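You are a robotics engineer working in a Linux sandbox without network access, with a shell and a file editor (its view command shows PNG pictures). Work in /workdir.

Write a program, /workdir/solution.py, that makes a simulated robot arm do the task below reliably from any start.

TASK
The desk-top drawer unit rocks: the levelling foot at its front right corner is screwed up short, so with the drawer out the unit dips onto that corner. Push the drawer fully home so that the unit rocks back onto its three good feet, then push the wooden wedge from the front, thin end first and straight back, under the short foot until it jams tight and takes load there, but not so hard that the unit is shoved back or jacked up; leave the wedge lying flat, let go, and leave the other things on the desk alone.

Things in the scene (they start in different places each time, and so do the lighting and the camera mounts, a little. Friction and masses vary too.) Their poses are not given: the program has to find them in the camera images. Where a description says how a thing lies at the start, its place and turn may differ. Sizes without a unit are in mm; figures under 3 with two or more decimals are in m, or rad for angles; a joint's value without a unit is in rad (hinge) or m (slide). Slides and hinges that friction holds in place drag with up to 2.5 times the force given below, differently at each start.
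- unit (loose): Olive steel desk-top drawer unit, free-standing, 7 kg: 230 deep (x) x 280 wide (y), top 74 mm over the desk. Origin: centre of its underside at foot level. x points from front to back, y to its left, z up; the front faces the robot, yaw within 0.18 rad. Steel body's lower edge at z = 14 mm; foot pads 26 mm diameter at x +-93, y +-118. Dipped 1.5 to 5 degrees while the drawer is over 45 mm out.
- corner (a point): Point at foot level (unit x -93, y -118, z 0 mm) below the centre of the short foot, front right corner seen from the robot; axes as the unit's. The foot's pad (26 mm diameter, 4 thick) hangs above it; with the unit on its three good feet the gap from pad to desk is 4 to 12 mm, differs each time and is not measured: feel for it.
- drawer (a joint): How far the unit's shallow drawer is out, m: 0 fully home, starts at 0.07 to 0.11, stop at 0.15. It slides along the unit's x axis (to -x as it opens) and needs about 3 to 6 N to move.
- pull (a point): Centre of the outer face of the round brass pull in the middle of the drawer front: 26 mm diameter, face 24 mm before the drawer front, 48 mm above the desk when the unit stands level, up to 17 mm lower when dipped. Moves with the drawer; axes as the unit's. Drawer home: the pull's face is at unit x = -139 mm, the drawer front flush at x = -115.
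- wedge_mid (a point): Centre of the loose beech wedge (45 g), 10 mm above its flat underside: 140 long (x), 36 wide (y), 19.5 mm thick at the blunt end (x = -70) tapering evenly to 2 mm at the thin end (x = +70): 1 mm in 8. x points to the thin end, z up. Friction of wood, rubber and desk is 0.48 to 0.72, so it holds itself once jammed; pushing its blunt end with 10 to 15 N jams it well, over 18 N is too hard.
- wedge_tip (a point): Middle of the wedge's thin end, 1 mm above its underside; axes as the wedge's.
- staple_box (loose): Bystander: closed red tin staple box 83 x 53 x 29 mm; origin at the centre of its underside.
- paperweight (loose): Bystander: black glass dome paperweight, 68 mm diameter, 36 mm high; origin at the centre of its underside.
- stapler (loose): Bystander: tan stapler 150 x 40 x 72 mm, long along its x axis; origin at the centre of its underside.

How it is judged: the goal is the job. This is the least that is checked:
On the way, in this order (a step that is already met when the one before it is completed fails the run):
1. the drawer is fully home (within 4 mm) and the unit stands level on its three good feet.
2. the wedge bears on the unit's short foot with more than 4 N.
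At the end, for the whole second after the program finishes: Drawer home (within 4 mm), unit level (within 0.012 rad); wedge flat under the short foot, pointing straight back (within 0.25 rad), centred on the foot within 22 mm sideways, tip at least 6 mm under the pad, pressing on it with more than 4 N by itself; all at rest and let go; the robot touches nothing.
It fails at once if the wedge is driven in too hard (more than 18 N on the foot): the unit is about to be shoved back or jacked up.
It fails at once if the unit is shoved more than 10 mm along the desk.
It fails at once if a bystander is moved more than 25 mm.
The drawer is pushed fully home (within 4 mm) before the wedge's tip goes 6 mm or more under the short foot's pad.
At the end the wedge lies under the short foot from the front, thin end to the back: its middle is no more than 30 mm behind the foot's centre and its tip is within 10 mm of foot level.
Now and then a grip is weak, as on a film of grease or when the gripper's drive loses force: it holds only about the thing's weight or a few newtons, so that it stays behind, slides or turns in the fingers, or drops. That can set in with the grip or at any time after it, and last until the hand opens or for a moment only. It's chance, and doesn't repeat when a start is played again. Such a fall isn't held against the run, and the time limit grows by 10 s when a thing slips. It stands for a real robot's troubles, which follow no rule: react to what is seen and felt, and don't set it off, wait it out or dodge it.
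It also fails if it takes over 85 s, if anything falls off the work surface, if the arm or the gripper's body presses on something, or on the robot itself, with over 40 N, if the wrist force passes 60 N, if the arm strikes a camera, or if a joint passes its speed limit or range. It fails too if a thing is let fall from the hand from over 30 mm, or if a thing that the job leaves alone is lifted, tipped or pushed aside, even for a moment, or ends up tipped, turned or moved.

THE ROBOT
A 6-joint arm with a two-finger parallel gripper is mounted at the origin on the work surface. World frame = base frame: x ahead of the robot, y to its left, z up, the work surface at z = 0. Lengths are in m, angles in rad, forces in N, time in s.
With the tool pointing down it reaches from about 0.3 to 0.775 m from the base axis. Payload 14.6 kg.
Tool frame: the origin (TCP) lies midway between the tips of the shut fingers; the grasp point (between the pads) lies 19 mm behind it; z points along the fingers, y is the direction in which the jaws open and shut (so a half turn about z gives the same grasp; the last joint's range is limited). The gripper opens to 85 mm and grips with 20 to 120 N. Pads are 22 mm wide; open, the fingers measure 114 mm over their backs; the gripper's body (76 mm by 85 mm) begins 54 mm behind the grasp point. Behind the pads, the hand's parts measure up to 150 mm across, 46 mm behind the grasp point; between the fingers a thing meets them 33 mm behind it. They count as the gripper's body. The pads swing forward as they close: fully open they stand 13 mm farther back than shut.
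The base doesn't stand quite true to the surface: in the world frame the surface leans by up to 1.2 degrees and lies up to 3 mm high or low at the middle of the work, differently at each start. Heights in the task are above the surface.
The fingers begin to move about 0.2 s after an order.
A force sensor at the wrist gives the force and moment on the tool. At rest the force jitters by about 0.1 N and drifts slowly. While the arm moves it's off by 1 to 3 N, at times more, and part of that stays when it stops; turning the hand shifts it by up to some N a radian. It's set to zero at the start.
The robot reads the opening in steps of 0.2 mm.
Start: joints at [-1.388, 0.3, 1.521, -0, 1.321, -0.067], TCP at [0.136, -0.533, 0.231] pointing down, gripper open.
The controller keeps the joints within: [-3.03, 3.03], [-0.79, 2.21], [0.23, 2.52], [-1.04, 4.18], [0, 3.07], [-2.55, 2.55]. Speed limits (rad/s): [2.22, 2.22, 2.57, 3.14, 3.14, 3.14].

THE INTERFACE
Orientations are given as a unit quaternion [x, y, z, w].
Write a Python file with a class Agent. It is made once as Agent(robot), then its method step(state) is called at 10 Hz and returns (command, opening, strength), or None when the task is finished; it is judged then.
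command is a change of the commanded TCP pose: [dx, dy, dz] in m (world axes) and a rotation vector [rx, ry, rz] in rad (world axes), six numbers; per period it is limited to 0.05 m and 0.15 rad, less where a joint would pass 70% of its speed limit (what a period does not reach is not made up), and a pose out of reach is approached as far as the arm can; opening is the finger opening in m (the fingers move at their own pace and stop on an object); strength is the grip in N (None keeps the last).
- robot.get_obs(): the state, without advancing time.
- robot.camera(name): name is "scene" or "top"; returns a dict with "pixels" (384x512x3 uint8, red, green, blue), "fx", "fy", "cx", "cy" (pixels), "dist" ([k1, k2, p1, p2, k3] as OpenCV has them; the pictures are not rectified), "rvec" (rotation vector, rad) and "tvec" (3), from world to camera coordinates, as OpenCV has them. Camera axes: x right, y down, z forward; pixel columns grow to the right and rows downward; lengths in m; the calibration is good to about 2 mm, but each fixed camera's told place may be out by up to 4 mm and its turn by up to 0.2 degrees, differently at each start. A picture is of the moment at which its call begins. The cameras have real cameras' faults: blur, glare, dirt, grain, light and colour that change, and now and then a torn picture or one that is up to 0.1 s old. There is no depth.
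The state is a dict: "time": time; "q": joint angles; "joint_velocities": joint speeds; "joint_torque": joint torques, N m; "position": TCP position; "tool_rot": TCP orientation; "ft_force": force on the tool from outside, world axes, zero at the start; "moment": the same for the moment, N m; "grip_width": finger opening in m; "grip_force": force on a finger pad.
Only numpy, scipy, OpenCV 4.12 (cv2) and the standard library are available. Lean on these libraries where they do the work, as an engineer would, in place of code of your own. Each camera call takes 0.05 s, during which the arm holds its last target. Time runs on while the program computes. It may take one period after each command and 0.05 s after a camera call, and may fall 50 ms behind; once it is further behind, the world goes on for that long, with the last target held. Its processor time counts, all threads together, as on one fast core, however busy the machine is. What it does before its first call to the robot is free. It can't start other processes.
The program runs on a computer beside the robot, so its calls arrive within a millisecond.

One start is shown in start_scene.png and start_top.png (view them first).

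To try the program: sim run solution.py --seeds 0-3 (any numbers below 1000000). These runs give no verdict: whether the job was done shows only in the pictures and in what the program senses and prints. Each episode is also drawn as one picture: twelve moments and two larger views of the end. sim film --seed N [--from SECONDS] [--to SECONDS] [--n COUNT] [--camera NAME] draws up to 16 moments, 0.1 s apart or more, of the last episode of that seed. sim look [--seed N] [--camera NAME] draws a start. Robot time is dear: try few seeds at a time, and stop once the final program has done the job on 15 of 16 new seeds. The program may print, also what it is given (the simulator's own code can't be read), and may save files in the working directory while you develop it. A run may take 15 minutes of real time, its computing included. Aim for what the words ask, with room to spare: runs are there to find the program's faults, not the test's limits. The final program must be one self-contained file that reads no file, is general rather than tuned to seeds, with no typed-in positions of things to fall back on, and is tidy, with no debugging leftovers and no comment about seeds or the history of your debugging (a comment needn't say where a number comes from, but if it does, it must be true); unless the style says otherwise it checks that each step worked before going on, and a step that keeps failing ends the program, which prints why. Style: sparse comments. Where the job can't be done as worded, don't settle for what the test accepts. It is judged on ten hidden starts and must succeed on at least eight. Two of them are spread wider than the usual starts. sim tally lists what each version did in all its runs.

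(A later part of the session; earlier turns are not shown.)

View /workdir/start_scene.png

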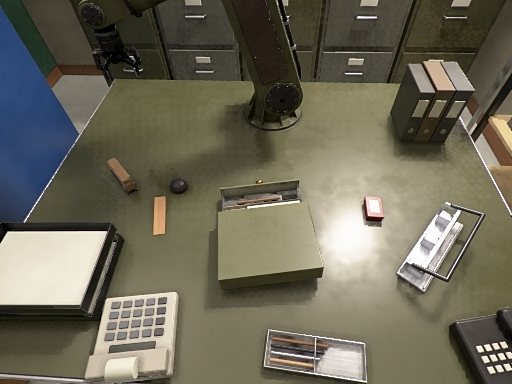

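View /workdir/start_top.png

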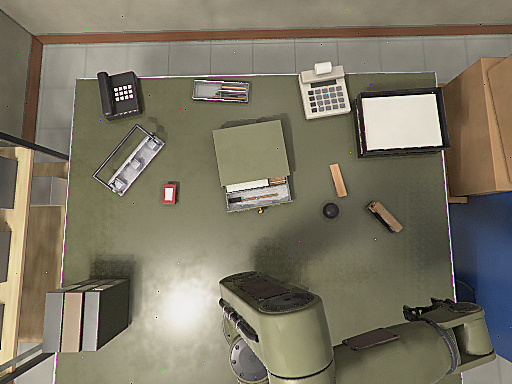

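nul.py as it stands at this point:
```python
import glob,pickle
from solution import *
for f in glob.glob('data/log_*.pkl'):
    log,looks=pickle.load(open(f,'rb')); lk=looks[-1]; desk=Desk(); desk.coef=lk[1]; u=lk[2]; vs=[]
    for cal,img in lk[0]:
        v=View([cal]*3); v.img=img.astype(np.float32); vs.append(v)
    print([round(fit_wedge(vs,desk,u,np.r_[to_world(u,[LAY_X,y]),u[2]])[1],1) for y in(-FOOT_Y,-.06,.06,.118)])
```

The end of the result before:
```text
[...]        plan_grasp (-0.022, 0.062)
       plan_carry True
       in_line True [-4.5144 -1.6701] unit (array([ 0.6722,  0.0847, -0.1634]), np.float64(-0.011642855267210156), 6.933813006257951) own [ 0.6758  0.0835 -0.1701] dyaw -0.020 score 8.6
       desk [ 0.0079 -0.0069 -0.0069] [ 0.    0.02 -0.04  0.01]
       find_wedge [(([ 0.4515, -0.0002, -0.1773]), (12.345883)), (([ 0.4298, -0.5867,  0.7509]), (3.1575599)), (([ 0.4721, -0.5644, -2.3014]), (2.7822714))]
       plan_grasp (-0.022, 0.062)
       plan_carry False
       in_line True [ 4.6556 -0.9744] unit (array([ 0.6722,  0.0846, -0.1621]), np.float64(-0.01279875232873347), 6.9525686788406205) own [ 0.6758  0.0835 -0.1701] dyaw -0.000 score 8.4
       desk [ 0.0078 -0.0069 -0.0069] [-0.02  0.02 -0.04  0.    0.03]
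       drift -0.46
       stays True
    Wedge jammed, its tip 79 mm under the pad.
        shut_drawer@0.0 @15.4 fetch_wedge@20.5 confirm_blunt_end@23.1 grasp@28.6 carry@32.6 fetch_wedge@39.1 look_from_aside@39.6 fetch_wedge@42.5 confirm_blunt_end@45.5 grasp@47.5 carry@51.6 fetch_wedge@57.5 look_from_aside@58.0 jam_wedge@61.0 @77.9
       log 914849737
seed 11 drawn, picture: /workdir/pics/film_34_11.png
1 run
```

```bash
cd /workdir; cat solution.py; awk 'length>110' solution.py
```

```text
"""Shuts the drawer of a rocking unit, then jams a wedge under the unit's short foot."""
from itertools import product

import cv2
import numpy as np
from scipy.spatial.transform import Rotation as Rot

cv2.setNumThreads(1)

UNIT_HX, UNIT_HY, UNIT_TOP = 0.115, 0.140, 0.074
FOOT_X, FOOT_Y, PAD_R = 0.093, 0.118, 0.013
PULL_HOME, DRAWER_STOP = -0.139, 0.150
WEDGE_HL, WEDGE_HW, BLUNT, THIN = 0.070, 0.018, 0.0195, 0.002

PAD_HALF = 0.011
PULL_HEIGHT = 0.024  # of the fingertips while the pads push the pull
PUSH_HEIGHT, PUSH_OPENING = 0.005, 0.014
GRASP_HEIGHT, GRIP = 0.001, 20
HOVER, LOW_CARRY, HIGH_CARRY, TRAVEL = 0.03, 0.022, 0.095, 0.11
FEEL_X = -0.045  # wedge x at which its thickness is felt
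LAY_X = -0.198  # unit x of the wedge's middle when laid down, its tip just short of the front
JAM_FORCE = 13.0
FORCE_GAIN = 0.00006  # m per N and period
DOWN = Rot.from_rotvec([np.pi, 0, 0])

RES = 0.003
GRID_X = np.arange(0.10, 0.95, RES)
GRID_Y = np.arange(-0.72, 0.72, RES)
GRID = np.stack(np.meshgrid(GRID_X, GRID_Y, indexing="ij"), -1)
WOOD = np.float32([4, -2, -1])  # RGB weights: bright and warm stands out from the olive desk


class Failure(Exception):
    pass


def wrap(a):
    return (a + np.pi) % (2 * np.pi) - np.pi


def to_world(pose, pts):
    """Planar poses (..., 3) = x, y, yaw applied to points (..., 2)."""
    pose, pts = np.asarray(pose), np.asarray(pts)
    c, s = np.cos(pose[..., 2]), np.sin(pose[..., 2])
    return np.stack([pose[..., 0] + c * pts[..., 0] - s * pts[..., 1],
                     pose[..., 1] + s * pts[..., 0] + c * pts[..., 1]], -1)


def to_local(pose, pts):
    return to_world([0, 0, -pose[2]], np.asarray(pts)[..., :2] - pose[:2])


def covers(pose, pts, hx, hy):
    return (abs(to_local(pose, pts)) < [hx, hy]).all(-1)


class Desk:
    """The desk's plane, fitted to the points where the fingers have touched it."""

    def __init__(self):
        self.points, self.coef = [], np.zeros(3)

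    def add(self, p):
        self.points.append(p)
        pts = np.array(self.points)
        mid = pts.mean(0)
        d = pts - mid
        slope = np.linalg.solve(d[:, :2].T @ d[:, :2] + 1e-4 * np.eye(2), d[:, :2].T @ d[:, 2])
        self.coef = np.r_[slope, mid[2] - slope @ mid[:2]]

    def at(self, xy, height=0.0):
        xy = np.asarray(xy)[..., :2]
        z = xy @ self.coef[:2] + self.coef[2] + height
        return np.concatenate([xy, z[..., None]], -1)

    def height(self, p):
        return p[2] - self.at(p)[2]

    def frame(self, yaw):
        tilt = Rot.from_rotvec([self.coef[1], -self.coef[0], 0])
        return tilt * Rot.from_rotvec([0, 0, yaw])


class View:
    """One camera's picture, denoised over a few frames."""

    def __init__(self, frames):
        self.cal = frames[0]
        self.rot = cv2.Rodrigues(np.asarray(self.cal["rvec"], float))[0]
        stack = np.sort([f["pixels"] for f in frames], axis=0)
        self.img = stack[1:-1].mean(0, dtype=np.float32)

    def project(self, pts):
        c = self.cal
        p = (pts.reshape(-1, 3) @ self.rot.T + c["tvec"]).astype(np.float32)
        x, y = p[:, 0] / p[:, 2], p[:, 1] / p[:, 2]
        k1, k2, p1, p2, k3 = map(float, c["dist"])
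        r2 = x * x + y * y
        k = 1 + r2 * (k1 + r2 * (k2 + r2 * k3))
        u = c["fx"] * (x * k + 2 * p1 * x * y + p2 * (r2 + 2 * x * x)) + c["cx"]
        v = c["fy"] * (y * k + 2 * p2 * x * y + p1 * (r2 + 2 * y * y)) + c["cy"]
        return np.stack([u, v], -1).astype(np.float32).reshape(*pts.shape[:-1], 2)

    def hidden(self, pts, unit):
        ray = -self.rot.T @ self.cal["tvec"] - pts
        rise = (UNIT_TOP - pts[..., 2:]) / ray[..., 2:]
        return covers(unit, pts + rise * ray, UNIT_HX + 0.008, UNIT_HY + 0.008)

    def sample(self, pts):
        uv = self.project(pts).reshape(len(pts), -1, 2)
        out = cv2.remap(self.img, uv, None, cv2.INTER_LINEAR, borderMode=cv2.BORDER_REPLICATE)
        return out.reshape(*pts.shape[:-1], 3)


def outline(hx, hy, nx, ny, gap, n=5):
    """Points just inside and outside a rectangle (2, segments, n, 2), and those on its edge."""
    t = lambda k: np.linspace(-0.92, 0.92, k * n).reshape(k, n)
    edge, normal = [], []
    for s in (-1, 1):
        edge += [np.stack([t(nx) * hx, np.full((nx, n), s * hy)], -1),
                 np.stack([np.full((ny, n), s * hx), t(ny) * hy], -1)]
        normal += [np.tile([0, s], (nx, n, 1)), np.tile([s, 0], (ny, n, 1))]
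    edge, normal = np.concatenate(edge), np.concatenate(normal)
    return np.stack([edge - gap * normal, edge + gap * normal]), edge


def maximise(score, mean, spread, count=160, rounds=9):
    """Cross-entropy search; score takes a batch of parameter vectors."""
    rng = np.random.default_rng(0)
    mean, cov = np.array(mean, float), np.diag(np.square(spread))
    for _ in range(rounds):
        batch = rng.multivariate_normal(mean, cov, count, method="cholesky")
        best = batch[np.argsort(score(batch))[-count // 8:]]
        mean, cov = best.mean(0), 0.25 * cov + 0.75 * np.cov(best.T)
    return mean, float(score(mean[None])[0])


def turned_maps(maps, yaw, score):
    """Applies an axis-aligned detector to plan views turned by yaw; returns its map, turned back."""
    h, w = GRID.shape[:2]
    c, s = abs(np.cos(yaw)), abs(np.sin(yaw))
    size = int(w * c + h * s), int(w * s + h * c)
    m = cv2.getRotationMatrix2D((w / 2, h / 2), -np.degrees(yaw), 1)
    m[:, 2] += (size[0] - w) / 2, (size[1] - h) / 2
    total = sum(score(cv2.warpAffine(a, m, size, borderMode=cv2.BORDER_REPLICATE)) for a in maps)
    return cv2.warpAffine(total, m, (w, h), flags=cv2.INTER_LINEAR | cv2.WARP_INVERSE_MAP)


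def shifted(a, dx, dy):
    return np.roll(a, (-round(dx / RES), -round(dy / RES)), (0, 1))


def fit_unit(views, desk, guess):
    """Fits the edges of the unit's top; returns its pose, its dip and the fit's score."""
    pts, edge = outline(UNIT_HX, UNIT_HY, 4, 4, 0.002)
    axis = np.array([FOOT_X, -FOOT_Y]) / np.hypot(FOOT_X, FOOT_Y)
    down = np.array([axis[1], -axis[0]])

    def score(p):
        q = p[:, None, None, None, :]
        dip = q[..., 3]
        xy = to_world(q[..., :3], pts + dip[..., None] * UNIT_TOP * down)
        height = UNIT_TOP + q[..., 4] - dip * (edge @ down)
        total = -0.5 * (p[:, 4] / 0.012) ** 2 - 0.5 * (p[:, 5] / 0.003) ** 2
        for sign, view in zip((1, -1), views):
            shift = sign * q[..., 5:6] * np.array([0, 1])
            c = view.sample(desk.at(xy + shift, height)).mean(3)
            total = total + np.sqrt(np.minimum(np.linalg.norm(c[:, 0] - c[:, 1], axis=-1), 60)).sum(1)
        return total

    p, best = maximise(score, [*guess, 0, 0], [0.004, 0.004, 0.015, 0.025, 0.005, 0.002], 240, 11)
    return p[:3], p[3], best / (2 * len(edge))


def find_unit(views, desk):
    def sides(a):
        def edge(dx, dy, size):
            g = cv2.blur(cv2.Sobel(a, cv2.CV_32F, dx, dy, scale=0.25), size)
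            g = np.sqrt(np.minimum(np.abs(g), 40))
            return cv2.blur(cv2.dilate(g, np.ones((3, 3))), (3 * size[0] - 2, 3 * size[1] - 2))
        across, along = edge(0, 1, (27, 1)), edge(1, 0, (1, 23))
        four = [shifted(across, s * UNIT_HX, 0) for s in (-1, 1)]
        four += [shifted(along, 0, s * UNIT_HY) for s in (-1, 1)]
        clutter = cv2.blur(across + along, (65, 49))
        return sum(four) + 2 * np.minimum.reduce(four) - 2 * clutter

    maps = [v.sample(desk.at(GRID, UNIT_TOP))[..., 1].copy() for v in views]
    reach = np.hypot(GRID[..., 0], GRID[..., 1])
    allowed = (reach > 0.45) & (reach < 0.88) & (abs(GRID[..., 1]) < GRID[..., 0])
    found = []
    for yaw in np.arange(-0.32, 0.33, 0.04):
        s = turned_maps(maps, yaw, sides) * allowed
        found.append((s.max(), *GRID.reshape(-1, 2)[s.argmax()], yaw))
    fits = [fit_unit(views, desk, [*f[1:], 0.05]) for f in sorted(found)[-3:]]
    return max(fits, key=lambda f: f[2])


def wedge_top(x):
    return (BLUNT + THIN) / 2 - x * (BLUNT - THIN) / (2 * WEDGE_HL)


def fit_wedge(views, desk, unit, guess):
    """Fits an evenly coloured sloping top with sharp edges; returns its pose and the fit's score."""
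    pts, edge = outline(WEDGE_HL, WEDGE_HW, 3, 1, 0.002)
    core = edge * [0.92, 0.6]
    pts = np.concatenate([pts, core[None]])
    height = wedge_top(edge[..., 0])
    ends = np.ptp(edge[..., 0], axis=1) == 0
    rim = desk.at(to_world(guess, edge), height)
    weights = [(1 + ends) * ~v.hidden(rim, unit).any(1) + 1e-6 for v in views]

    def score(p):
        q = p[:, None, None, None, :]
        xy = to_world(q[..., :3], pts)
        total = 0
        for sign, view, w in zip((1, -1), views, weights):
            inner, outer, body = view.sample(desk.at(xy + sign * q[..., 3:], height)).mean(3).swapaxes(0, 1)
            wood = np.average(body, 1, w)[:, None]
            step = np.linalg.norm(inner - outer, axis=-1)
            contrast = np.linalg.norm(wood - outer, axis=-1)
            uneven = np.linalg.norm(wood - body, axis=-1)
            total = total + (np.sqrt(np.minimum(step, contrast)) - 0.12 * uneven) @ w
        return total / np.sum(weights) - 0.04 * (p[:, 3:] ** 2).sum(1) / 0.003 ** 2

    p, best = maximise(score, [*guess, 0, 0], [0.004, 0.004, 0.05, 0.002, 0.002])
    return np.r_[p[:2], wrap(p[2])], best


def find_wedge(views, desk, unit, ignore):
    """Returns the most wedge-like things in reach as (pose, score), the best first."""
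    def bar(a):
        block, cap = cv2.blur(a, (6, 13)), cv2.blur(a, (7, 4))
        flank = block - np.maximum(shifted(block, 0, 0.033), shifted(block, 0, -0.033))
        parts = [shifted(flank, x, 0) for x in (-0.042, 0, 0.042)]
        parts += [shifted(cap, s * 0.054, 0) - shifted(cap, s * 0.087, 0) for s in (-1, 1)]
        return np.sqrt(np.maximum(np.minimum.reduce(parts), 0))

    maps = [v.sample(desk.at(GRID, 0.01)) @ WOOD for v in views]
    yaws = np.arange(0, np.pi, np.pi / 20)
    scores = np.array([turned_maps(maps, yaw, bar) for yaw in yaws])
    reach = np.hypot(GRID[..., 0], GRID[..., 1])
    peak = scores.max(0) * ((reach > 0.25) & (reach < 0.82) & ~ignore)
    found = []
    for _ in range(3):
        i, j = np.unravel_index(peak.argmax(), peak.shape)
        yaw = yaws[scores[:, i, j].argmax()]
        fits = [fit_wedge(views, desk, unit, [*GRID[i, j], yaw + turn]) for turn in (0, np.pi)]
        pose, score = max(fits, key=lambda f: f[1])
        found.append((pose, score + 0.2 * peak[i, j]))
        peak[np.linalg.norm(GRID - GRID[i, j], axis=-1) < 0.05] = 0
    return sorted(found, key=lambda f: -f[1])


def free_space(views, desk, unit, wedge, ignore):
    """Plan map of the distance to the unit or to anything but the wedge that is unlike the desk."""
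    evidence = 0
    for view in views:
        img = cv2.GaussianBlur(view.sample(desk.at(GRID, 0.02)), None, 1.0)
        ratio = np.log((img + 8) / (cv2.medianBlur(img.astype(np.uint8), 55) + 8.0))
        light, red = ratio.mean(-1), ratio[..., 0] - ratio[..., 1]
        odd = np.maximum.reduce([-light / 0.38, np.minimum(light / 0.3, 1.5), red / 0.12])
        evidence = evidence + np.minimum(odd, 2.2)
    things = (evidence > 2) & ~ignore & ~covers(wedge, GRID, WEDGE_HL + 0.014, WEDGE_HW + 0.013)
    things = cv2.morphologyEx(things.astype(np.uint8), cv2.MORPH_OPEN, np.ones((2, 2)))
    things |= covers(unit, GRID, UNIT_HX, UNIT_HY)
    return cv2.distanceTransform(1 - things, cv2.DIST_L2, 5) * RES


def clearance(free, xy):
    i = np.clip(np.rint((xy[..., 0] - GRID_X[0]) / RES).astype(int), 0, len(GRID_X) - 1)
    j = np.clip(np.rint((xy[..., 1] - GRID_Y[0]) / RES).astype(int), 0, len(GRID_Y) - 1)
    return free[i, j]


def plan_grasp(free, wedge):
    """Grasp place along the wedge and jaw opening: near its centre of mass, clear of neighbours."""
    def room(x, y):
        pts = [[x + dx, side * y] for dx in (-PAD_HALF, 0, PAD_HALF) for side in (-1, 1)]
        return min(clearance(free, to_world(wedge, pts)).min(), 0.015)

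    def merit(option):
        x, opening = option
        return room(x, opening / 2 + 0.015), opening, room(x, opening / 2 + 0.035)

    return max(product((-0.022, -0.032, -0.012, -0.042, -0.002), (0.062, 0.056, 0.050)), key=merit)


def plan_carry(free, start, goal, body):
    """Path of the hand (x, y, yaw) that keeps the body points off things, and whether it does so."""
    t = np.linspace(0, 1, 40)[:, None]
    nearest = min(0.31, np.hypot(*goal[:2]), np.hypot(*start[:2])) - 0.001
    options = []
    for dx, dy, turn in product(np.arange(-6, 4) * 0.04, np.arange(-4, 5) * 0.05, (0, -0.35, 0.35)):
        via = (start + goal) / 2 + [dx, dy, turn * (goal[2] - start[2])]
        path = (1 - t) ** 2 * start + 2 * t * (1 - t) * via + t ** 2 * goal
        gap = clearance(free, to_world(path[:, None], body)).min(1)
        cost = np.linalg.norm(np.diff(path[:, :2], axis=0), axis=1).sum()
        cost += 10 * np.maximum(0.04 - gap, 0).sum() + 0.5 * np.maximum(0.08 - gap, 0).sum()
        options.append((np.hypot(*path[:, :2].T).min() < nearest, cost, path, gap.min() >= 0.04))
    return min(options, key=lambda o: o[:2])[2:]


def wrist_angle(xy, yaw):
    """The last joint's angle, near enough, with the tool pointing down."""
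    return np.arctan2(xy[1], xy[0]) + np.pi / 2 - 0.07 - yaw


def finger_setback(opening):
    """How far the fingertips stand behind the TCP."""
    return 0.0572 - np.sqrt(0.0575 ** 2 - (opening / 2 - 0.0055) ** 2)


class Agent:
    def __init__(self, robot):
        self.robot, self.desk = robot, Desk()
        self.opening = 0.0
        self.extra_opening = 0.0
        self.decoys = None
        self.job = self.run()

    def step(self, state):
        self.state = state
        try:
            return next(self.job), self.opening, GRIP
        except StopIteration:
            return None
        except Failure as why:
            print("Gave up:", why)
            return None

    # Motion: generators that yield one command per period.

    @property
    def position(self):
        return np.array(self.state["position"])

    @property
    def force(self):
        return np.array(self.state["ft_force"])

    def command(self, p, yaw=None):
        self.yaw = self.yaw if yaw is None else yaw
        rot = self.desk.frame(self.yaw) * DOWN
        change = np.r_[p - self.target, (rot * self.rot.inv()).as_rotvec()]
        self.target, self.rot = np.array(p), rot
        return change

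    def hold(self, periods):
        for _ in range(periods):
            yield np.zeros(6)

    def settle(self):
        """Waits for rest, then makes up whatever the controller's limits have cut from the commands."""
        for _ in range(8):
            yield np.zeros(6)
            if np.abs(self.state["joint_velocities"]).max() < 0.01:
                break
        goal = self.target
        if np.linalg.norm(goal - self.position) > 0.0015 or self.turn_error() > 0.01:
            yield from self.hold(2)
            self.target, self.rot = self.position, Rot.from_quat(self.state["tool_rot"])
            yield from self.move(goal)
            yield from self.hold(3)

    def turn_error(self):
        return (self.rot * Rot.from_quat(self.state["tool_rot"]).inv()).magnitude()

    def follow(self, path, speed=0.4):
        """Runs through rows of x, y, z, yaw with ramped speed."""
        path = np.vstack([np.r_[self.target, self.yaw], path])
        d = np.diff(path, axis=0)
        swing = np.diff(np.arctan2(path[:, 1], path[:, 0]))
        span = np.maximum.reduce([np.linalg.norm(d[:, :3], axis=1) / speed, abs(swing) / 1.1,
                                  abs(d[:, 3]) / 1.35, abs(d[:, 3] - swing) / 1.9])
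        clock = np.r_[0, np.cumsum(span + 1e-9)]
        rate = np.convolve(np.ones(int(np.ceil(clock[-1] / 0.1))), np.ones(4 if clock[-1] > 0.35 else 3))
        for t in np.cumsum(rate) / rate.sum() * clock[-1]:
            row = [np.interp(t, clock, column) for column in path.T]
            yield self.command(np.array(row[:3]), row[3])

    def move(self, p, speed=0.2):
        yield from self.follow([np.r_[p, self.yaw]], speed)

    def rise(self, height):
        if self.desk.height(self.target) < height - 0.002:
            yield from self.move(self.desk.at(self.target, height), 0.25)

    def travel(self, p, yaw):
        """Goes over the top of everything, in an arc about the base."""
        yield from self.rise(TRAVEL)
        ends = [[np.hypot(q[0], q[1]), np.arctan2(q[1], q[0]), q[2], a]
                for q, a in ((self.target, self.yaw), (p, yaw))]
        r, azimuth, z, yaws = np.linspace(*ends, 20).T
        yield from self.follow(np.c_[r * np.cos(azimuth), r * np.sin(azimuth), z, yaws])

    def hand_yaw(self, xy, yaw):
        """Of the half turns of yaw that the wrist can reach at xy, the nearest."""
        options = [a for a in yaw + np.pi * np.arange(-3, 4) if abs(wrist_angle(xy, a)) < 2.35]
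        return min(options, key=lambda a: abs(a - self.yaw))

    def descend(self, xy, height, speed=0.15):
        """Lowers through what should be free space; returns False if something is in the way."""
        start = self.force
        for command in self.move(self.desk.at(xy, height), speed):
            yield command
            if (self.force - start)[2] > 10:
                yield self.command(self.position + [0, 0, 0.001])
                return False
        yield from self.settle()
        return True

    def feel_down(self, floor, step=0.0005):
        """Lowers until something is felt; returns the TCP position there, or None at floor height."""
        start = self.force
        while (self.force - start)[2] < 2.5:
            if self.desk.height(self.position) <= floor + step / 2:
                return None
            if self.desk.height(self.target) < floor - 0.005:
                raise Failure("the arm does not follow its commands")
            yield self.command(self.target - [0, 0, step])
        return self.position

    def touch_desk(self, xy, margin):
        clear = yield from self.descend(xy, margin)
        contact = (yield from self.feel_down(-margin - 0.003)) if clear else None
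        if contact is None:
            raise Failure("the desk is not where it should be")
        self.desk.add(contact)

    def set_jaws(self, opening):
        self.opening = opening
        yield from self.hold(3)
        for _ in range(15):
            before = self.state["grip_width"]
            yield from self.hold(1)
            if abs(self.state["grip_width"] - before) < 0.0005:
                break

    def on_unit(self, x, y, height):
        return self.desk.at(to_world(self.unit, [x, y]), height)

    def push_axis(self):
        return self.desk.frame(self.unit[2]).apply([1, 0, 0])

    def pad_x(self):
        """Unit x of the pads' leading edge."""
        return to_local(self.unit, self.position)[0] + PAD_HALF

    # Seeing.

    def look(self):
        frames = [[self.robot.camera(name) for name in ("top", "scene")] for _ in range(4)]
        self.views = [View(f) for f in zip(*frames)]

    def look_from_aside(self):
        wrist = wrist_angle(self.home, self.yaw)
        yield from self.travel(self.home, self.yaw + wrist - np.clip(wrist, -2.2, 2.2))
        yield from self.hold(1)
        self.look()

    def locate_wedge(self, drawer_out):
        ignore = covers(self.unit, GRID, UNIT_HX, UNIT_HY)
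        if drawer_out:
            ignore |= covers(np.r_[to_world(self.unit, [-0.19, 0]), self.unit[2]], GRID, 0.09, UNIT_HY)
        known = np.zeros_like(ignore)
        for pose in self.decoys or []:
            known |= covers(pose, GRID, 0.04, 0.015)
        found = find_wedge(self.views, self.desk, self.unit, ignore | known)
        wedge, score = found[0]
        if score < 6:
            raise Failure("cannot see the wedge")
        if self.decoys is None:
            self.decoys = [pose for pose, _ in found[1:] if np.linalg.norm(pose[:2] - wedge[:2]) > 0.06]
        return wedge, free_space(self.views, self.desk, self.unit, wedge, ignore)

    # The job.

    def run(self):
        self.home = self.target = self.position
        self.rot = Rot.from_quat(self.state["tool_rot"])
        self.yaw = (self.rot * DOWN).as_euler("zyx")[0]
        self.look()
        self.unit, _, score = find_unit(self.views, self.desk)
        if score < 3:
            raise Failure("cannot see the drawer unit")
        yield from self.shut_drawer()
        for y in (0.08, -0.08):  # where the open drawer was, so clear of other things
            yield from self.move(self.on_unit(-0.175, y, 0.012), 0.3)
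            yield from self.touch_desk(self.target, 0.006)
            yield from self.rise(0.008)
        wedge, free = self.locate_wedge(drawer_out=True)
        for _ in range(4):
            laid = yield from self.fetch_wedge(wedge, free)
            yield from self.look_from_aside()
            if laid and self.wedge_in_line():
                break
            wedge, free = self.locate_wedge(drawer_out=False)
        else:
            raise Failure("could not lay the wedge in front of the foot")
        yield from self.jam_wedge()

    def shut_drawer(self):
        start = self.on_unit(PULL_HOME - DRAWER_STOP, 0, TRAVEL)
        yield from self.travel(start, self.hand_yaw(start, self.unit[2]))
        yield from self.touch_desk(start, 0.012)
        yield from self.rise(PULL_HEIGHT)
        yield from self.settle()
        axis, zero = self.push_axis(), self.force
        drag, blocked, before = [], 0, self.pad_x()
        while blocked < 3 and self.pad_x() < PULL_HOME + 0.012:
            x, load = self.pad_x(), (zero - self.force) @ axis
            if x > PULL_HOME - 0.055 and x - before > 0.0005:
                drag.append(load)
            firm = min(np.median(drag[-12:]) + 8, 25) if len(drag) > 3 else 25
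            blocked = blocked + 1 if load > firm - 2.5 and x - before < 0.0003 else 0
            if x < PULL_HOME - 0.017 and load < firm - 2.5:
                step = 0.004
            else:
                step = 0.0007 if load < firm - 5 else (firm - load) * FORCE_GAIN
            before = x
            yield self.command(self.target + step * axis)
        miss = self.pad_x() - PULL_HOME
        yield from self.move(self.target - 0.025 * axis)
        if blocked < 3 or miss < -0.011:
            raise Failure(f"the drawer did not stop where it is home ({1000 * miss:+.0f} mm)")
        self.unit[:2] += miss * axis[:2]

    def confirm_blunt_end(self, wedge):
        """Feels the wedge's thickness; returns its pose, turned end for end if need be, or None."""
        for pose in (wedge, wedge + [0, 0, np.pi]):
            spot = to_world(pose, [FEEL_X, 0])
            if pose is not wedge:
                yield from self.move(self.desk.at(spot, HOVER))
            if not (yield from self.descend(spot, 0.023)):
                return None
            contact = yield from self.feel_down(0.011, 0.0008)
            yield from self.rise(HOVER)
            if contact is not None:
                return pose
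        return None

    def choose_yaws(self, wedge):
        """Hand yaws for picking and laying that need the least turning within the wrist's range."""
        lay_xy = to_world(self.unit, [LAY_X, -FOOT_Y])
        options = [(abs(pick - self.yaw) + abs(lay - pick), pick, lay)
                   for k in range(-3, 4) for m in (-2, 0, 2)
                   for pick, lay in [(wedge[2] + k * np.pi, self.unit[2] + (k + m) * np.pi)]
                   if max(abs(wrist_angle(wedge, pick)), abs(wrist_angle(lay_xy, lay))) < 2.3]
        return min(options)[1:]

    def hand_empty(self):
        return self.state["grip_width"] < 0.003

    def grasp(self, xy, opening):
        self.opening = opening
        yield from self.move(self.desk.at(xy, HOVER))
        yield from self.set_jaws(opening)
        setback = finger_setback(opening)
        contact = None
        if (yield from self.descend(xy, 0.018 - setback)):
            contact = yield from self.feel_down(0.003 - setback, 0.0012)
            if contact is None:
                contact = yield from self.feel_down(-0.006 - setback)
        if contact is None or self.desk.height(contact) + setback > 0.005:
            self.extra_opening = min(self.extra_opening + 0.006, 0.012)
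            return False
        self.desk.add(contact + [0, 0, setback])
        yield from self.move(self.desk.at(xy, GRASP_HEIGHT))
        yield from self.set_jaws(0.0)
        return abs(self.state["grip_width"] - 2 * WEDGE_HW) < 0.004

    def fetch_wedge(self, wedge, free):
        """Picks the wedge up and lays it in front of the short foot; returns whether it got there."""
        self.opening = 0.0
        spot = self.desk.at(to_world(wedge, [FEEL_X, 0]), TRAVEL)
        yield from self.travel(spot, self.choose_yaws(wedge)[0])
        wedge = yield from self.confirm_blunt_end(wedge)
        if wedge is None:
            return False
        pick_yaw, lay_yaw = self.choose_yaws(wedge)
        if abs(pick_yaw - self.yaw) > 1:
            yield from self.travel(self.desk.at(self.target, TRAVEL), pick_yaw)
            yield from self.descend(self.target, HOVER)
        grasp_x, opening = plan_grasp(free, wedge)
        opening += self.extra_opening
        arrived = yield from self.grasp(to_world(wedge, [grasp_x, 0]), opening)
        if arrived:
            arrived = yield from self.carry(wedge, free, grasp_x, lay_yaw)
        if not self.hand_empty():
            yield from self.set_jaws(0.052 if arrived else opening)
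        return arrived

    def carry(self, wedge, free, grasp_x, lay_yaw):
        ahead = np.cos(self.yaw - wedge[2])
        body = [[ahead * (x - grasp_x), 0] for x in np.linspace(-0.058, 0.058, 6)] + [[0, 0.02], [0, -0.02]]
        lay = to_world(self.unit, [LAY_X + grasp_x, -FOOT_Y])
        goal = lay - 0.03 * self.push_axis()[:2]
        path, clear = plan_carry(free, np.r_[self.target[:2], self.yaw], np.r_[goal, lay_yaw], body)
        height = LOW_CARRY if clear else HIGH_CARRY
        picked_at = self.desk.height(self.position)
        yield from self.move(self.desk.at(self.target, height), 0.15)
        if not self.hand_empty():
            yield from self.follow(np.c_[self.desk.at(path, height), path[:, 2]], 0.3)
            yield from self.hold(2)
        # The wedge may have slid down in the fingers by up to its thickness, so feel from there.
        if not self.hand_empty() and (yield from self.descend(lay, BLUNT, 0.1)):
            yield from self.feel_down(picked_at + 0.0008, 0.0007)
        return not self.hand_empty()

    def wedge_in_line(self):
        """Checks, in one pair of pictures, that the wedge lies straight in front of the short foot."""
        unit = fit_unit(self.views, self.desk, [*self.unit, 0])[0]
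        wedge, score = fit_wedge(self.views, self.desk, unit, np.r_[to_world(unit, [LAY_X, -FOOT_Y]), unit[2]])
        self.lay_error = to_local(unit, wedge) - [LAY_X, -FOOT_Y]
        return score > 4 and (abs(self.lay_error) < [0.015, 0.009]).all() and abs(wrap(wedge[2] - unit[2])) < 0.08

    def tip_depth(self):
        """How far the wedge's tip is under the foot's pad while the fingers are on the blunt end."""
        return self.pad_x() + 2 * WEDGE_HL + FOOT_X + PAD_R

    def drive_wedge(self, axis):
        """Pushes until JAM_FORCE is held, then backs off; returns the tip's depth."""
        zero, tight, lift = self.force, 0, 0.0
        while tight < 4:
            if self.tip_depth() > 0.1:
                yield from self.move(self.target - 0.012 * axis)
                raise Failure("the wedge went in without jamming")
            felt = self.force - zero
            load = -felt @ axis
            tight += load > JAM_FORCE - 0.7
            if load > 2.5:
                step = np.clip((JAM_FORCE + 0.5 - load) * FORCE_GAIN, -0.0002, 0.0004)
                give = 0.00002 * felt[2]  # keeps the fingers from pressing the wedge onto the desk
            else:
                step, give = 0.002 if self.tip_depth() < 0.004 else 0.0012, 0.0
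            lift += give
            yield self.command(self.target + step * axis + [0, 0, give])
        depth = self.tip_depth()
        yield from self.move(self.target - 0.004 * axis - [0, 0, 2 * lift], 0.01)
        return depth

    def wedge_stays(self, axis, depth):
        """Touches the blunt end again to see that the wedge has not backed out."""
        yield from self.hold(6)
        zero = self.force
        while (zero - self.force) @ axis < 3 and self.tip_depth() < depth + 0.002:
            yield self.command(self.target + 0.0003 * axis)
        creep = depth - self.tip_depth()
        yield from self.move(self.target - 0.008 * axis, 0.03)
        return abs(creep) < 0.001

    def jam_wedge(self):
        self.opening = PUSH_OPENING
        start = self.on_unit(LAY_X + self.lay_error[0] - WEDGE_HL - PAD_HALF - 0.012, -FOOT_Y, TRAVEL)
        yield from self.travel(start, self.hand_yaw(start, self.unit[2]))
        if not (yield from self.descend(start, PUSH_HEIGHT)):
            raise Failure("no room for the fingers behind the wedge")
        axis = self.push_axis()
        for _ in range(3):
            yield from self.hold(1)
            depth = yield from self.drive_wedge(axis)
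            if depth < 0.006:
                raise Failure("the wedge stopped short of the foot")
            if (yield from self.wedge_stays(axis, depth)):
                break
        else:
            raise Failure("the wedge does not stay jammed")
        yield from self.rise(TRAVEL)
        if depth > 0.0855:
            raise Failure("the wedge missed the foot and jammed under the unit's body")
        print(f"Wedge jammed, its tip {1000 * depth:.0f} mm under the pad.")
        wedge, score = fit_wedge(self.views, self.desk, unit, np.r_[to_world(unit, [LAY_X, -FOOT_Y]), unit[2]])
        return score > 4 and (abs(self.lay_error) < [0.015, 0.009]).all() and abs(wrap(wedge[2] - unit[2])) < 0.08
```

```bash
cd /workdir; python3 - <<'E'
import glob,pickle,numpy as np
from solution import *
e=[]
for f in glob.glob('data/log_*.pkl'):
    for l in pickle.load(open(f,'rb'))[0][::10]:
        st=l[1]; y=(Rot.from_quat(st['tool_rot'])*DOWN).as_euler('zyx')[0]
        e.append(wrap(wrist_angle(st['position'],y)-st['q'][5]))
print('wrist model error',min(e),max(e))
s=open('solution.py').read()
def rep(a,b):
    global s
    assert s.count(a)==1,a
    s=s.replace(a,b)
def between(a,b,new):
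    global s
    i=s.index(a); j=s.index(b,i)
    s=s[:i]+new+s[j:]
between("        options = [(abs(pick - self.yaw)","    def hand_empty",'''        options = []
        for k, m in product(range(-3, 4), (-2, 0, 2)):
            pick, lay = wedge[2] + k * np.pi, self.unit[2] + (k + m) * np.pi
            reachable = within_wrist(lay_xy, lay)
            if abs(wrist_angle(wedge, pick)) < WRIST_RANGE:
                cost = abs(pick - self.yaw) + abs(lay - pick) + 100 * abs(lay - reachable)
                options.append((cost, pick, reachable))
        return min(options)[1:]

''')
rep('''def finger_setback''','''def within_wrist(xy, yaw):
    wrist = wrist_angle(xy, yaw)
    return yaw + wrist - np.clip(wrist, -WRIST_RANGE, WRIST_RANGE)


def finger_setback''')
rep('''        wrist = wrist_angle(self.home, self.yaw)
        yield from self.travel(self.home, self.yaw + wrist - np.clip(wrist, -2.2, 2.2))
''','''        yield from self.travel(self.home, within_wrist(self.home, self.yaw))
''')
rep("abs(wrist_angle(xy, a)) < 2.35","abs(wrist_angle(xy, a)) < WRIST_RANGE")
rep("JAM_FORCE = 13.0\n","WRIST_RANGE = 2.4\nJAM_FORCE = 13.0\n")
rep('''        options.append((np.hypot(*path[:, :2].T).min() < nearest, cost, path, gap.min() >= 0.04))
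''','''        too_near = np.hypot(*path[:, :2].T).min() < nearest
        too_turned = abs(wrist_angle(path.T, path[:, 2])).max() > WRIST_RANGE + 0.08
        options.append((too_near or too_turned, cost, path, gap.min() >= 0.04))
''')
between("            if x > PULL_HOME - 0.055 and","            before = x\n",'''            if x > PULL_HOME - 0.055 and x - before > 0.0004:
                drag.append(load)
            firm = np.clip(np.median(drag[-12:]) + 8, 17, 25) if len(drag) > 3 else 25
            pressing = load > firm - 2.5
            blocked = blocked + 1 if pressing and x - before < 0.0002 else 0
            if x < PULL_HOME - 0.017 and not pressing:
                step = 0.004
            else:
                step = min(0.0007, (firm - load) * FORCE_GAIN)
''')
rep('''"""Fits the edges of the unit's top; returns its pose, its dip and the fit's score."""''','''"""Fits the edges of the unit's top from (x, y, yaw, dip); returns its pose and the fit's score."""''')
rep("return p[:3], p[3], best /","return p[:3], best /")
rep("return max(fits, key=lambda f: f[2])","return max(fits, key=lambda f: f[1])")
rep("self.unit, _, score","self.unit, score")
between("        wedge, score = fit_wedge(self.views, self.desk, unit, np.r_","    def tip_depth",'''        expected = np.r_[to_world(unit, [LAY_X, -FOOT_Y]), unit[2]]
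        wedge, score = fit_wedge(self.views, self.desk, unit, expected)
        self.lay_error = to_local(expected, wedge)
        straight = abs(wrap(wedge[2] - unit[2])) < 0.08
        return score > 4 and straight and (abs(self.lay_error) < [0.015, 0.009]).all()

''')
rep("        self.decoys = None\n","        self.decoys = None  # wedge-like things of the first look that are not the wedge\n")
rep("        if depth > 0.0855:\n","        if depth > 0.0855:  # deeper than the widest gap under the foot allows\n")
open('solution.py','w').write(s)
E
sim run solution.py --seeds 200-207 | grep -v printed
```

```text
wrist model error -0.02088776905891132 0.056145790169537246
seed 200: ran (53.98 s, 0.78 s of it while the program computed)
  peaks (forces smoothed over 0.04 s; joint_speed as a share of its limit): {'wrist_N': 19.68, 'joint_speed': 0.41}
    Wedge jammed, its tip 55 mm under the pad.
seed 201: ran (52.75 s, 0.85 s of it while the program computed)
  peaks (forces smoothed over 0.04 s; joint_speed as a share of its limit): {'wrist_N': 18.93, 'joint_speed': 0.44}
    Wedge jammed, its tip 53 mm under the pad.
seed 202: ran (55.08 s, 0.88 s of it while the program computed)
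  peaks (forces smoothed over 0.04 s; joint_speed as a share of its limit): {'wrist_N': 19.8, 'joint_speed': 0.6}
    Wedge jammed, its tip 47 mm under the pad.
seed 203: ran (54.42 s, 0.92 s of it while the program computed)
  peaks (forces smoothed over 0.04 s; joint_speed as a share of its limit): {'wrist_N': 20.27, 'joint_speed': 0.39}
    Wedge jammed, its tip 75 mm under the pad.
seed 204: ran (52.27 s, 0.88 s of it while the program computed)
  peaks (forces smoothed over 0.04 s; joint_speed as a share of its limit): {'wrist_N': 20.82, 'joint_speed': 0.6}
    Wedge jammed, its tip 33 mm under the pad.
seed 205: ran (51.62 s, 0.92 s of it while the program computed)
  peaks (forces smoothed over 0.04 s; joint_speed as a share of its limit): {'wrist_N': 20.56, 'joint_speed': 0.51}
    Wedge jammed, its tip 29 mm under the pad.
seed 206: ran (51.56 s, 0.86 s of it while the program computed)
  peaks (forces smoothed over 0.04 s; joint_speed as a share of its limit): {'wrist_N': 20.16, 'joint_speed': 0.55}
    Wedge jammed, its tip 27 mm under the pad.
seed 207: ran (54.17 s, 0.97 s of it while the program computed)
  peaks (forces smoothed over 0.04 s; joint_speed as a share of its limit): {'wrist_N': 18.04, 'joint_speed': 0.41}
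    Wedge jammed, its tip 49 mm under the pad.
seed 200 drawn, picture: /workdir/pics/film_42_200.png
seed 201 drawn, picture: /workdir/pics/film_42_201.png
seed 202 drawn, picture: /workdir/pics/film_42_202.png
seed 203 drawn, picture: /workdir/pics/film_42_203.png
seed 204 drawn, picture: /workdir/pics/film_42_204.png
seed 205 drawn, picture: /workdir/pics/film_42_205.png
seed 206 drawn, picture: /workdir/pics/film_42_206.png
seed 207 drawn, picture: /workdir/pics/film_42_207.png
8 run
```

```bash
cd /workdir; sim run solution.py --seeds 208-215 | grep -v -e printed -e drawn; sim tally
python3 - <<'E'
import cv2,glob,numpy as np
t=[]
for s in range(200,216):
    im=cv2.imread(glob.glob(f'pics/film_*_{s}.png')[0])
    a=cv2.resize(im[60:180,20:280],(468,216),interpolation=cv2.INTER_CUBIC); b=cv2.resize(im[675+120:675+360,640:1160],(468,216))
    cv2.putText(a,str(s),(5,20),0,.7,(0,255,255),2); t.append(np.hstack([a,b]))
cv2.imwrite('pics/ends.png',np.vstack([np.hstack(t[i:i+2]) for i in range(0,16,2)]))
E
```

View /workdir/pics/ends.png

```text
seed 208: ran (55.52 s, 1.02 s of it while the program computed)
  peaks (forces smoothed over 0.04 s; joint_speed as a share of its limit): {'wrist_N': 19.05, 'joint_speed': 0.55}
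    Wedge jammed, its tip 70 mm under the pad.
seed 209: ran (58.64 s, 0.84 s of it while the program computed)
  peaks (forces smoothed over 0.04 s; joint_speed as a share of its limit): {'wrist_N': 18.11, 'joint_speed': 0.57}
    Wedge jammed, its tip 66 mm under the pad.
seed 210: ran (54.04 s, 0.94 s of it while the program computed)
  peaks (forces smoothed over 0.04 s; joint_speed as a share of its limit): {'wrist_N': 19.95, 'joint_speed': 0.6}
    Wedge jammed, its tip 56 mm under the pad.
seed 211: ran (58.77 s, 0.87 s of it while the program computed)
  peaks (forces smoothed over 0.04 s; joint_speed as a share of its limit): {'wrist_N': 18.01, 'joint_speed': 0.42}
    Wedge jammed, its tip 83 mm under the pad.
seed 212: ran (51.27 s, 0.97 s of it while the program computed)
  peaks (forces smoothed over 0.04 s; joint_speed as a share of its limit): {'wrist_N': 19.6, 'joint_speed': 0.48}
    Wedge jammed, its tip 29 mm under the pad.
seed 213: ran (57.17 s, 0.97 s of it while the program computed)
  peaks (forces smoothed over 0.04 s; joint_speed as a share of its limit): {'wrist_N': 19.97, 'joint_speed': 0.57}
    Wedge jammed, its tip 74 mm under the pad.
seed 214: ran (54.89 s, 0.99 s of it while the program computed)
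  peaks (forces smoothed over 0.04 s; joint_speed as a share of its limit): {'wrist_N': 19.49, 'joint_speed': 0.37}
    Wedge jammed, its tip 73 mm under the pad.
seed 215: ran (51.21 s, 0.91 s of it while the program computed)
  peaks (forces smoothed over 0.04 s; joint_speed as a share of its limit): {'wrist_N': 17.28, 'joint_speed': 0.6}
    Wedge jammed, its tip 24 mm under the pad.
8 run
version 1, probe.py: 2 runs, on seeds 0-1; peak wrist force 0 N, highest fall 0 mm, largest shift of a thing to be left alone 0 mm
version 2, probe.py: 14 runs, on seeds 2-15; peak wrist force 0 N, highest fall 0 mm, largest shift of a thing to be left alone 0 mm
version 3, exp.py: 1 runs, on seeds 0; peak wrist force 26 N, highest fall 0 mm, largest shift of a thing to be left alone 6 mm
version 4, dev.py: 1 runs, on seeds 0; peak wrist force 20 N, highest fall 0 mm, largest shift of a thing to be left alone 6 mm
version 5, dev.py: 4 runs, on seeds 1,6,12-13; peak wrist force 35 N, highest fall 0 mm, largest shift of a thing to be left alone 6 mm
version 6, dev_drop.py: 2 runs, on seeds 2,9; peak wrist force 17 N, highest fall 70 mm, largest shift of a thing to be left alone 6 mm
version 7, dev.py: 8 runs, on seeds 100-107; peak wrist force 20 N, highest fall 0 mm, largest shift of a thing to be left alone 6 mm
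version 8, beside.py: 1 runs, on seeds 0; peak wrist force 15 N, highest fall 0 mm, largest shift of a thing to be left alone 6 mm
version 9, dev_flip.py: 1 runs, on seeds 11; peak wrist force 15 N, highest fall 0 mm, largest shift of a thing to be left alone 6 mm
version 10, solution.py as it stands: 16 runs, on seeds 200-215; peak wrist force 21 N, highest fall 0 mm, largest shift of a thing to be left alone 6 mm
```

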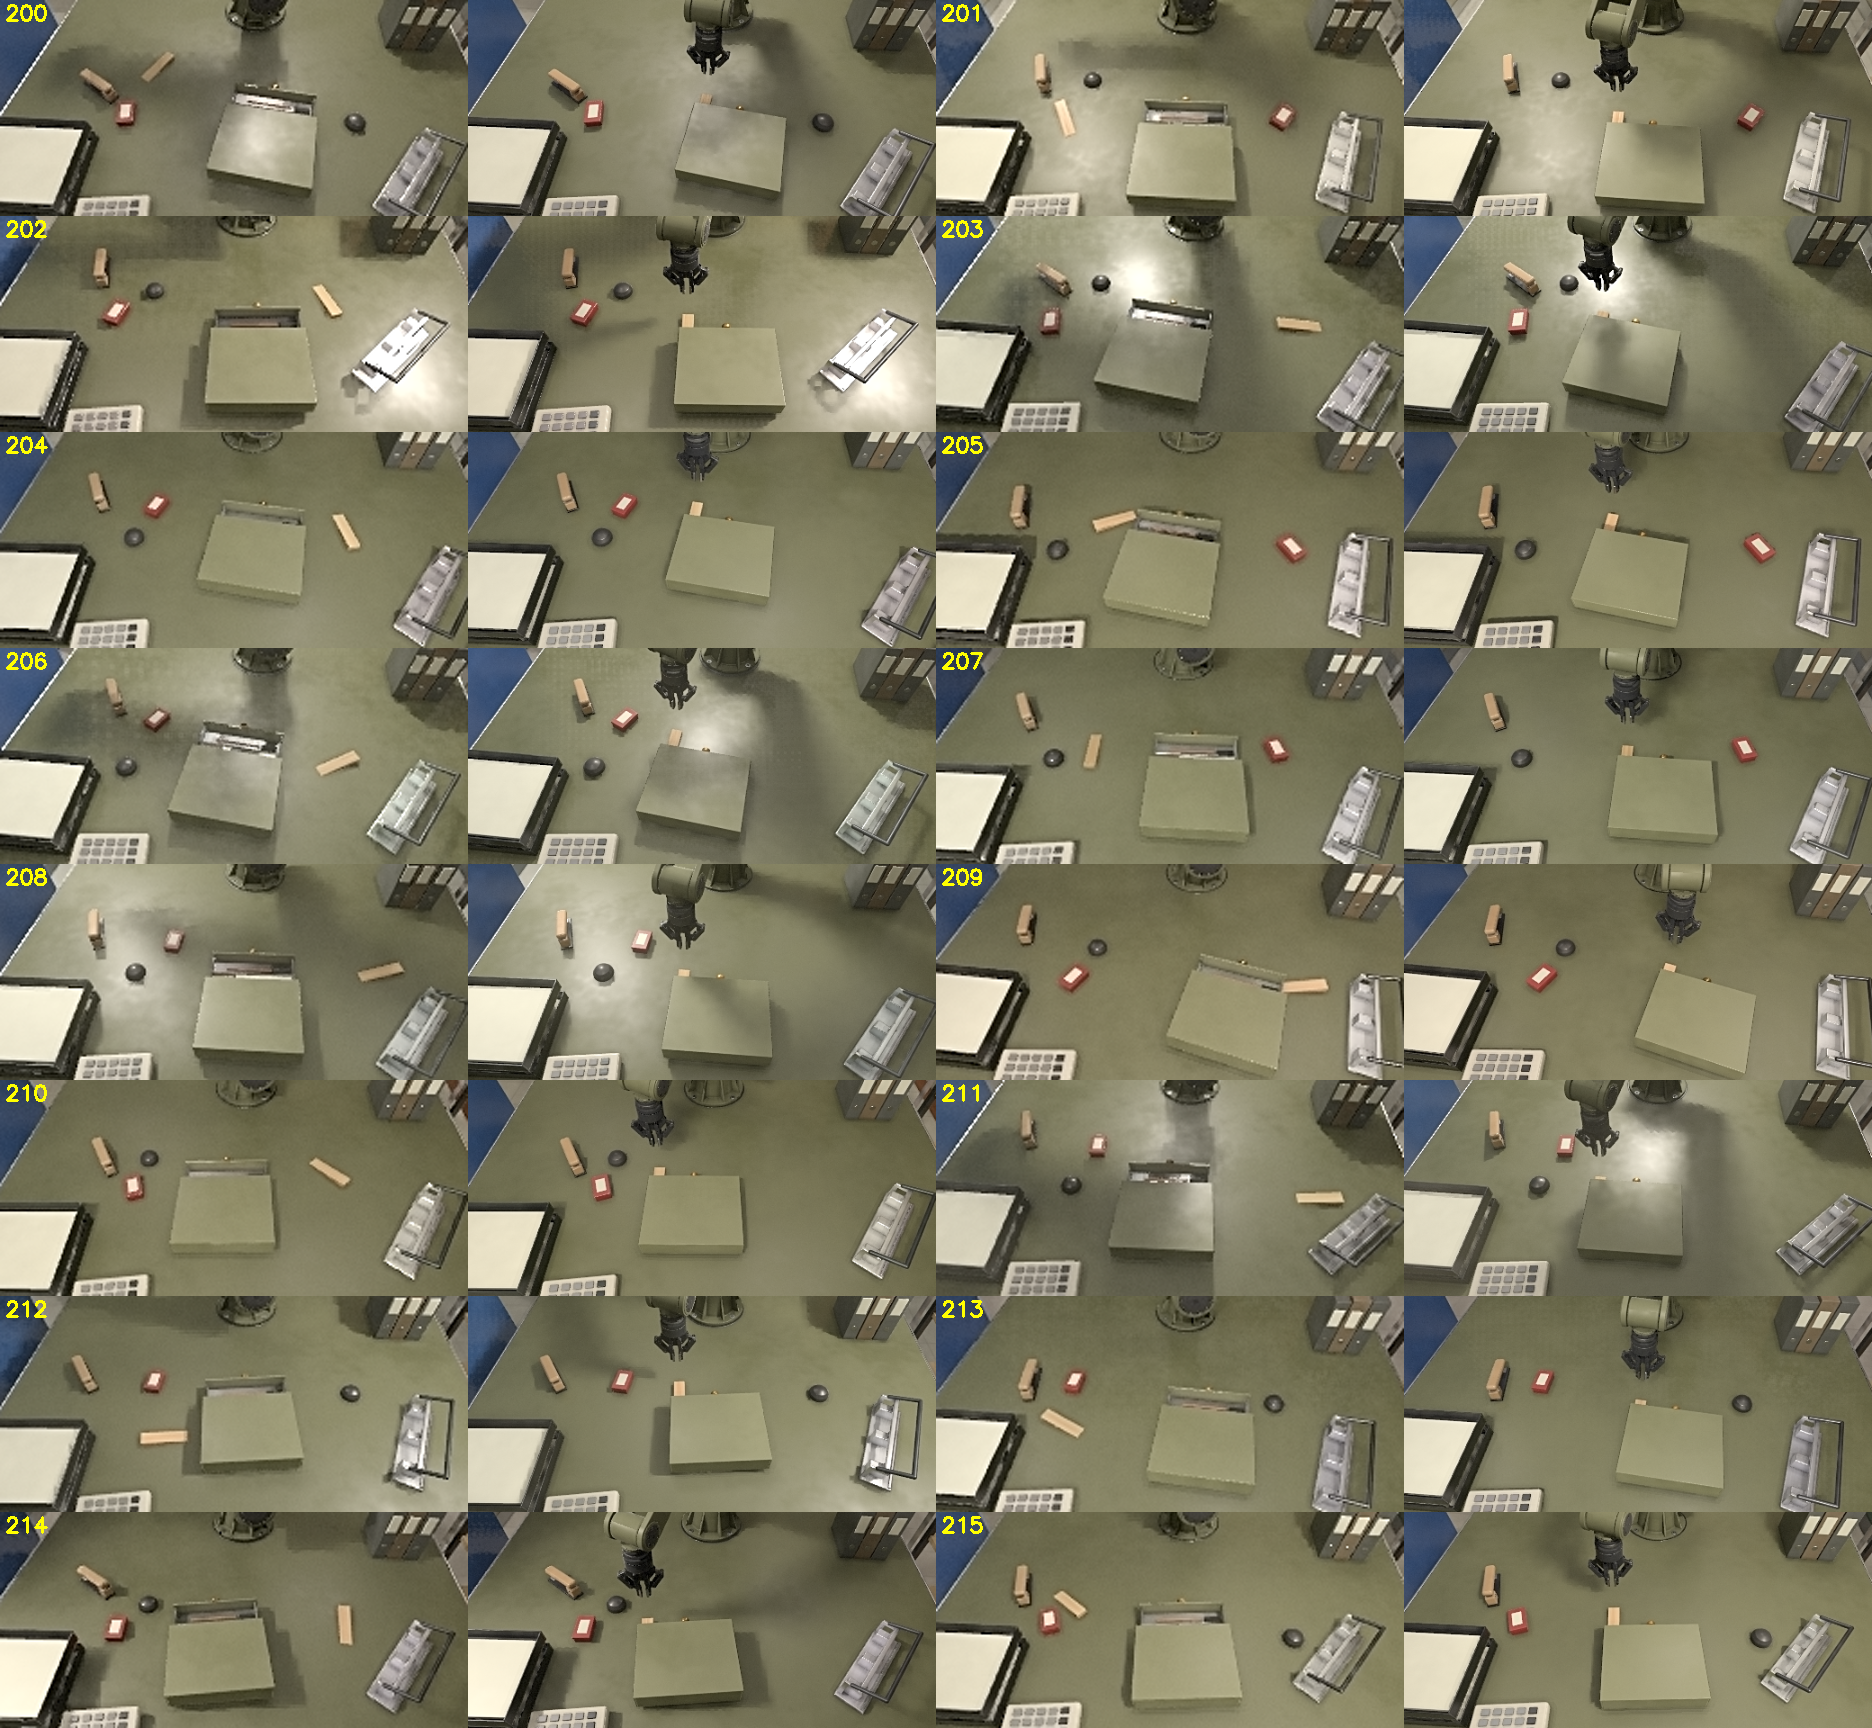

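```bash
cd /workdir; sed 's/^        for y in (0.08, -0.08):.*/        return\n&/' solution.py > drawer_only.py; sim run drawer_only.py --seeds 215 | head -2; sim tally | tail -3; mkdir -p dev; mv probe.py exp.py dev*.py beside.py drawer_only.py vis.py tv.py util.py show.py peaks.py gap.py nul.py map.txt dev/; rm -rf __pycache__; ls
```

```text
seed 215: ran (14.75 s, 0.35 s of it while the program computed)
  peaks (forces smoothed over 0.04 s; joint_speed as a share of its limit): {'wrist_N': 16.75, 'joint_speed': 0.38}
version 9, dev_flip.py: 1 runs, on seeds 11; peak wrist force 15 N, highest fall 0 mm, largest shift of a thing to be left alone 6 mm
version 10, solution.py as it stands: 16 runs, on seeds 200-215; peak wrist force 21 N, highest fall 0 mm, largest shift of a thing to be left alone 6 mm
version 11, drawer_only.py: 1 runs, on seeds 215; peak wrist force 17 N, highest fall 0 mm, largest shift of a thing to be left alone 2 mm
data
dev
pics
solution.py
start_scene.png
start_top.png
```

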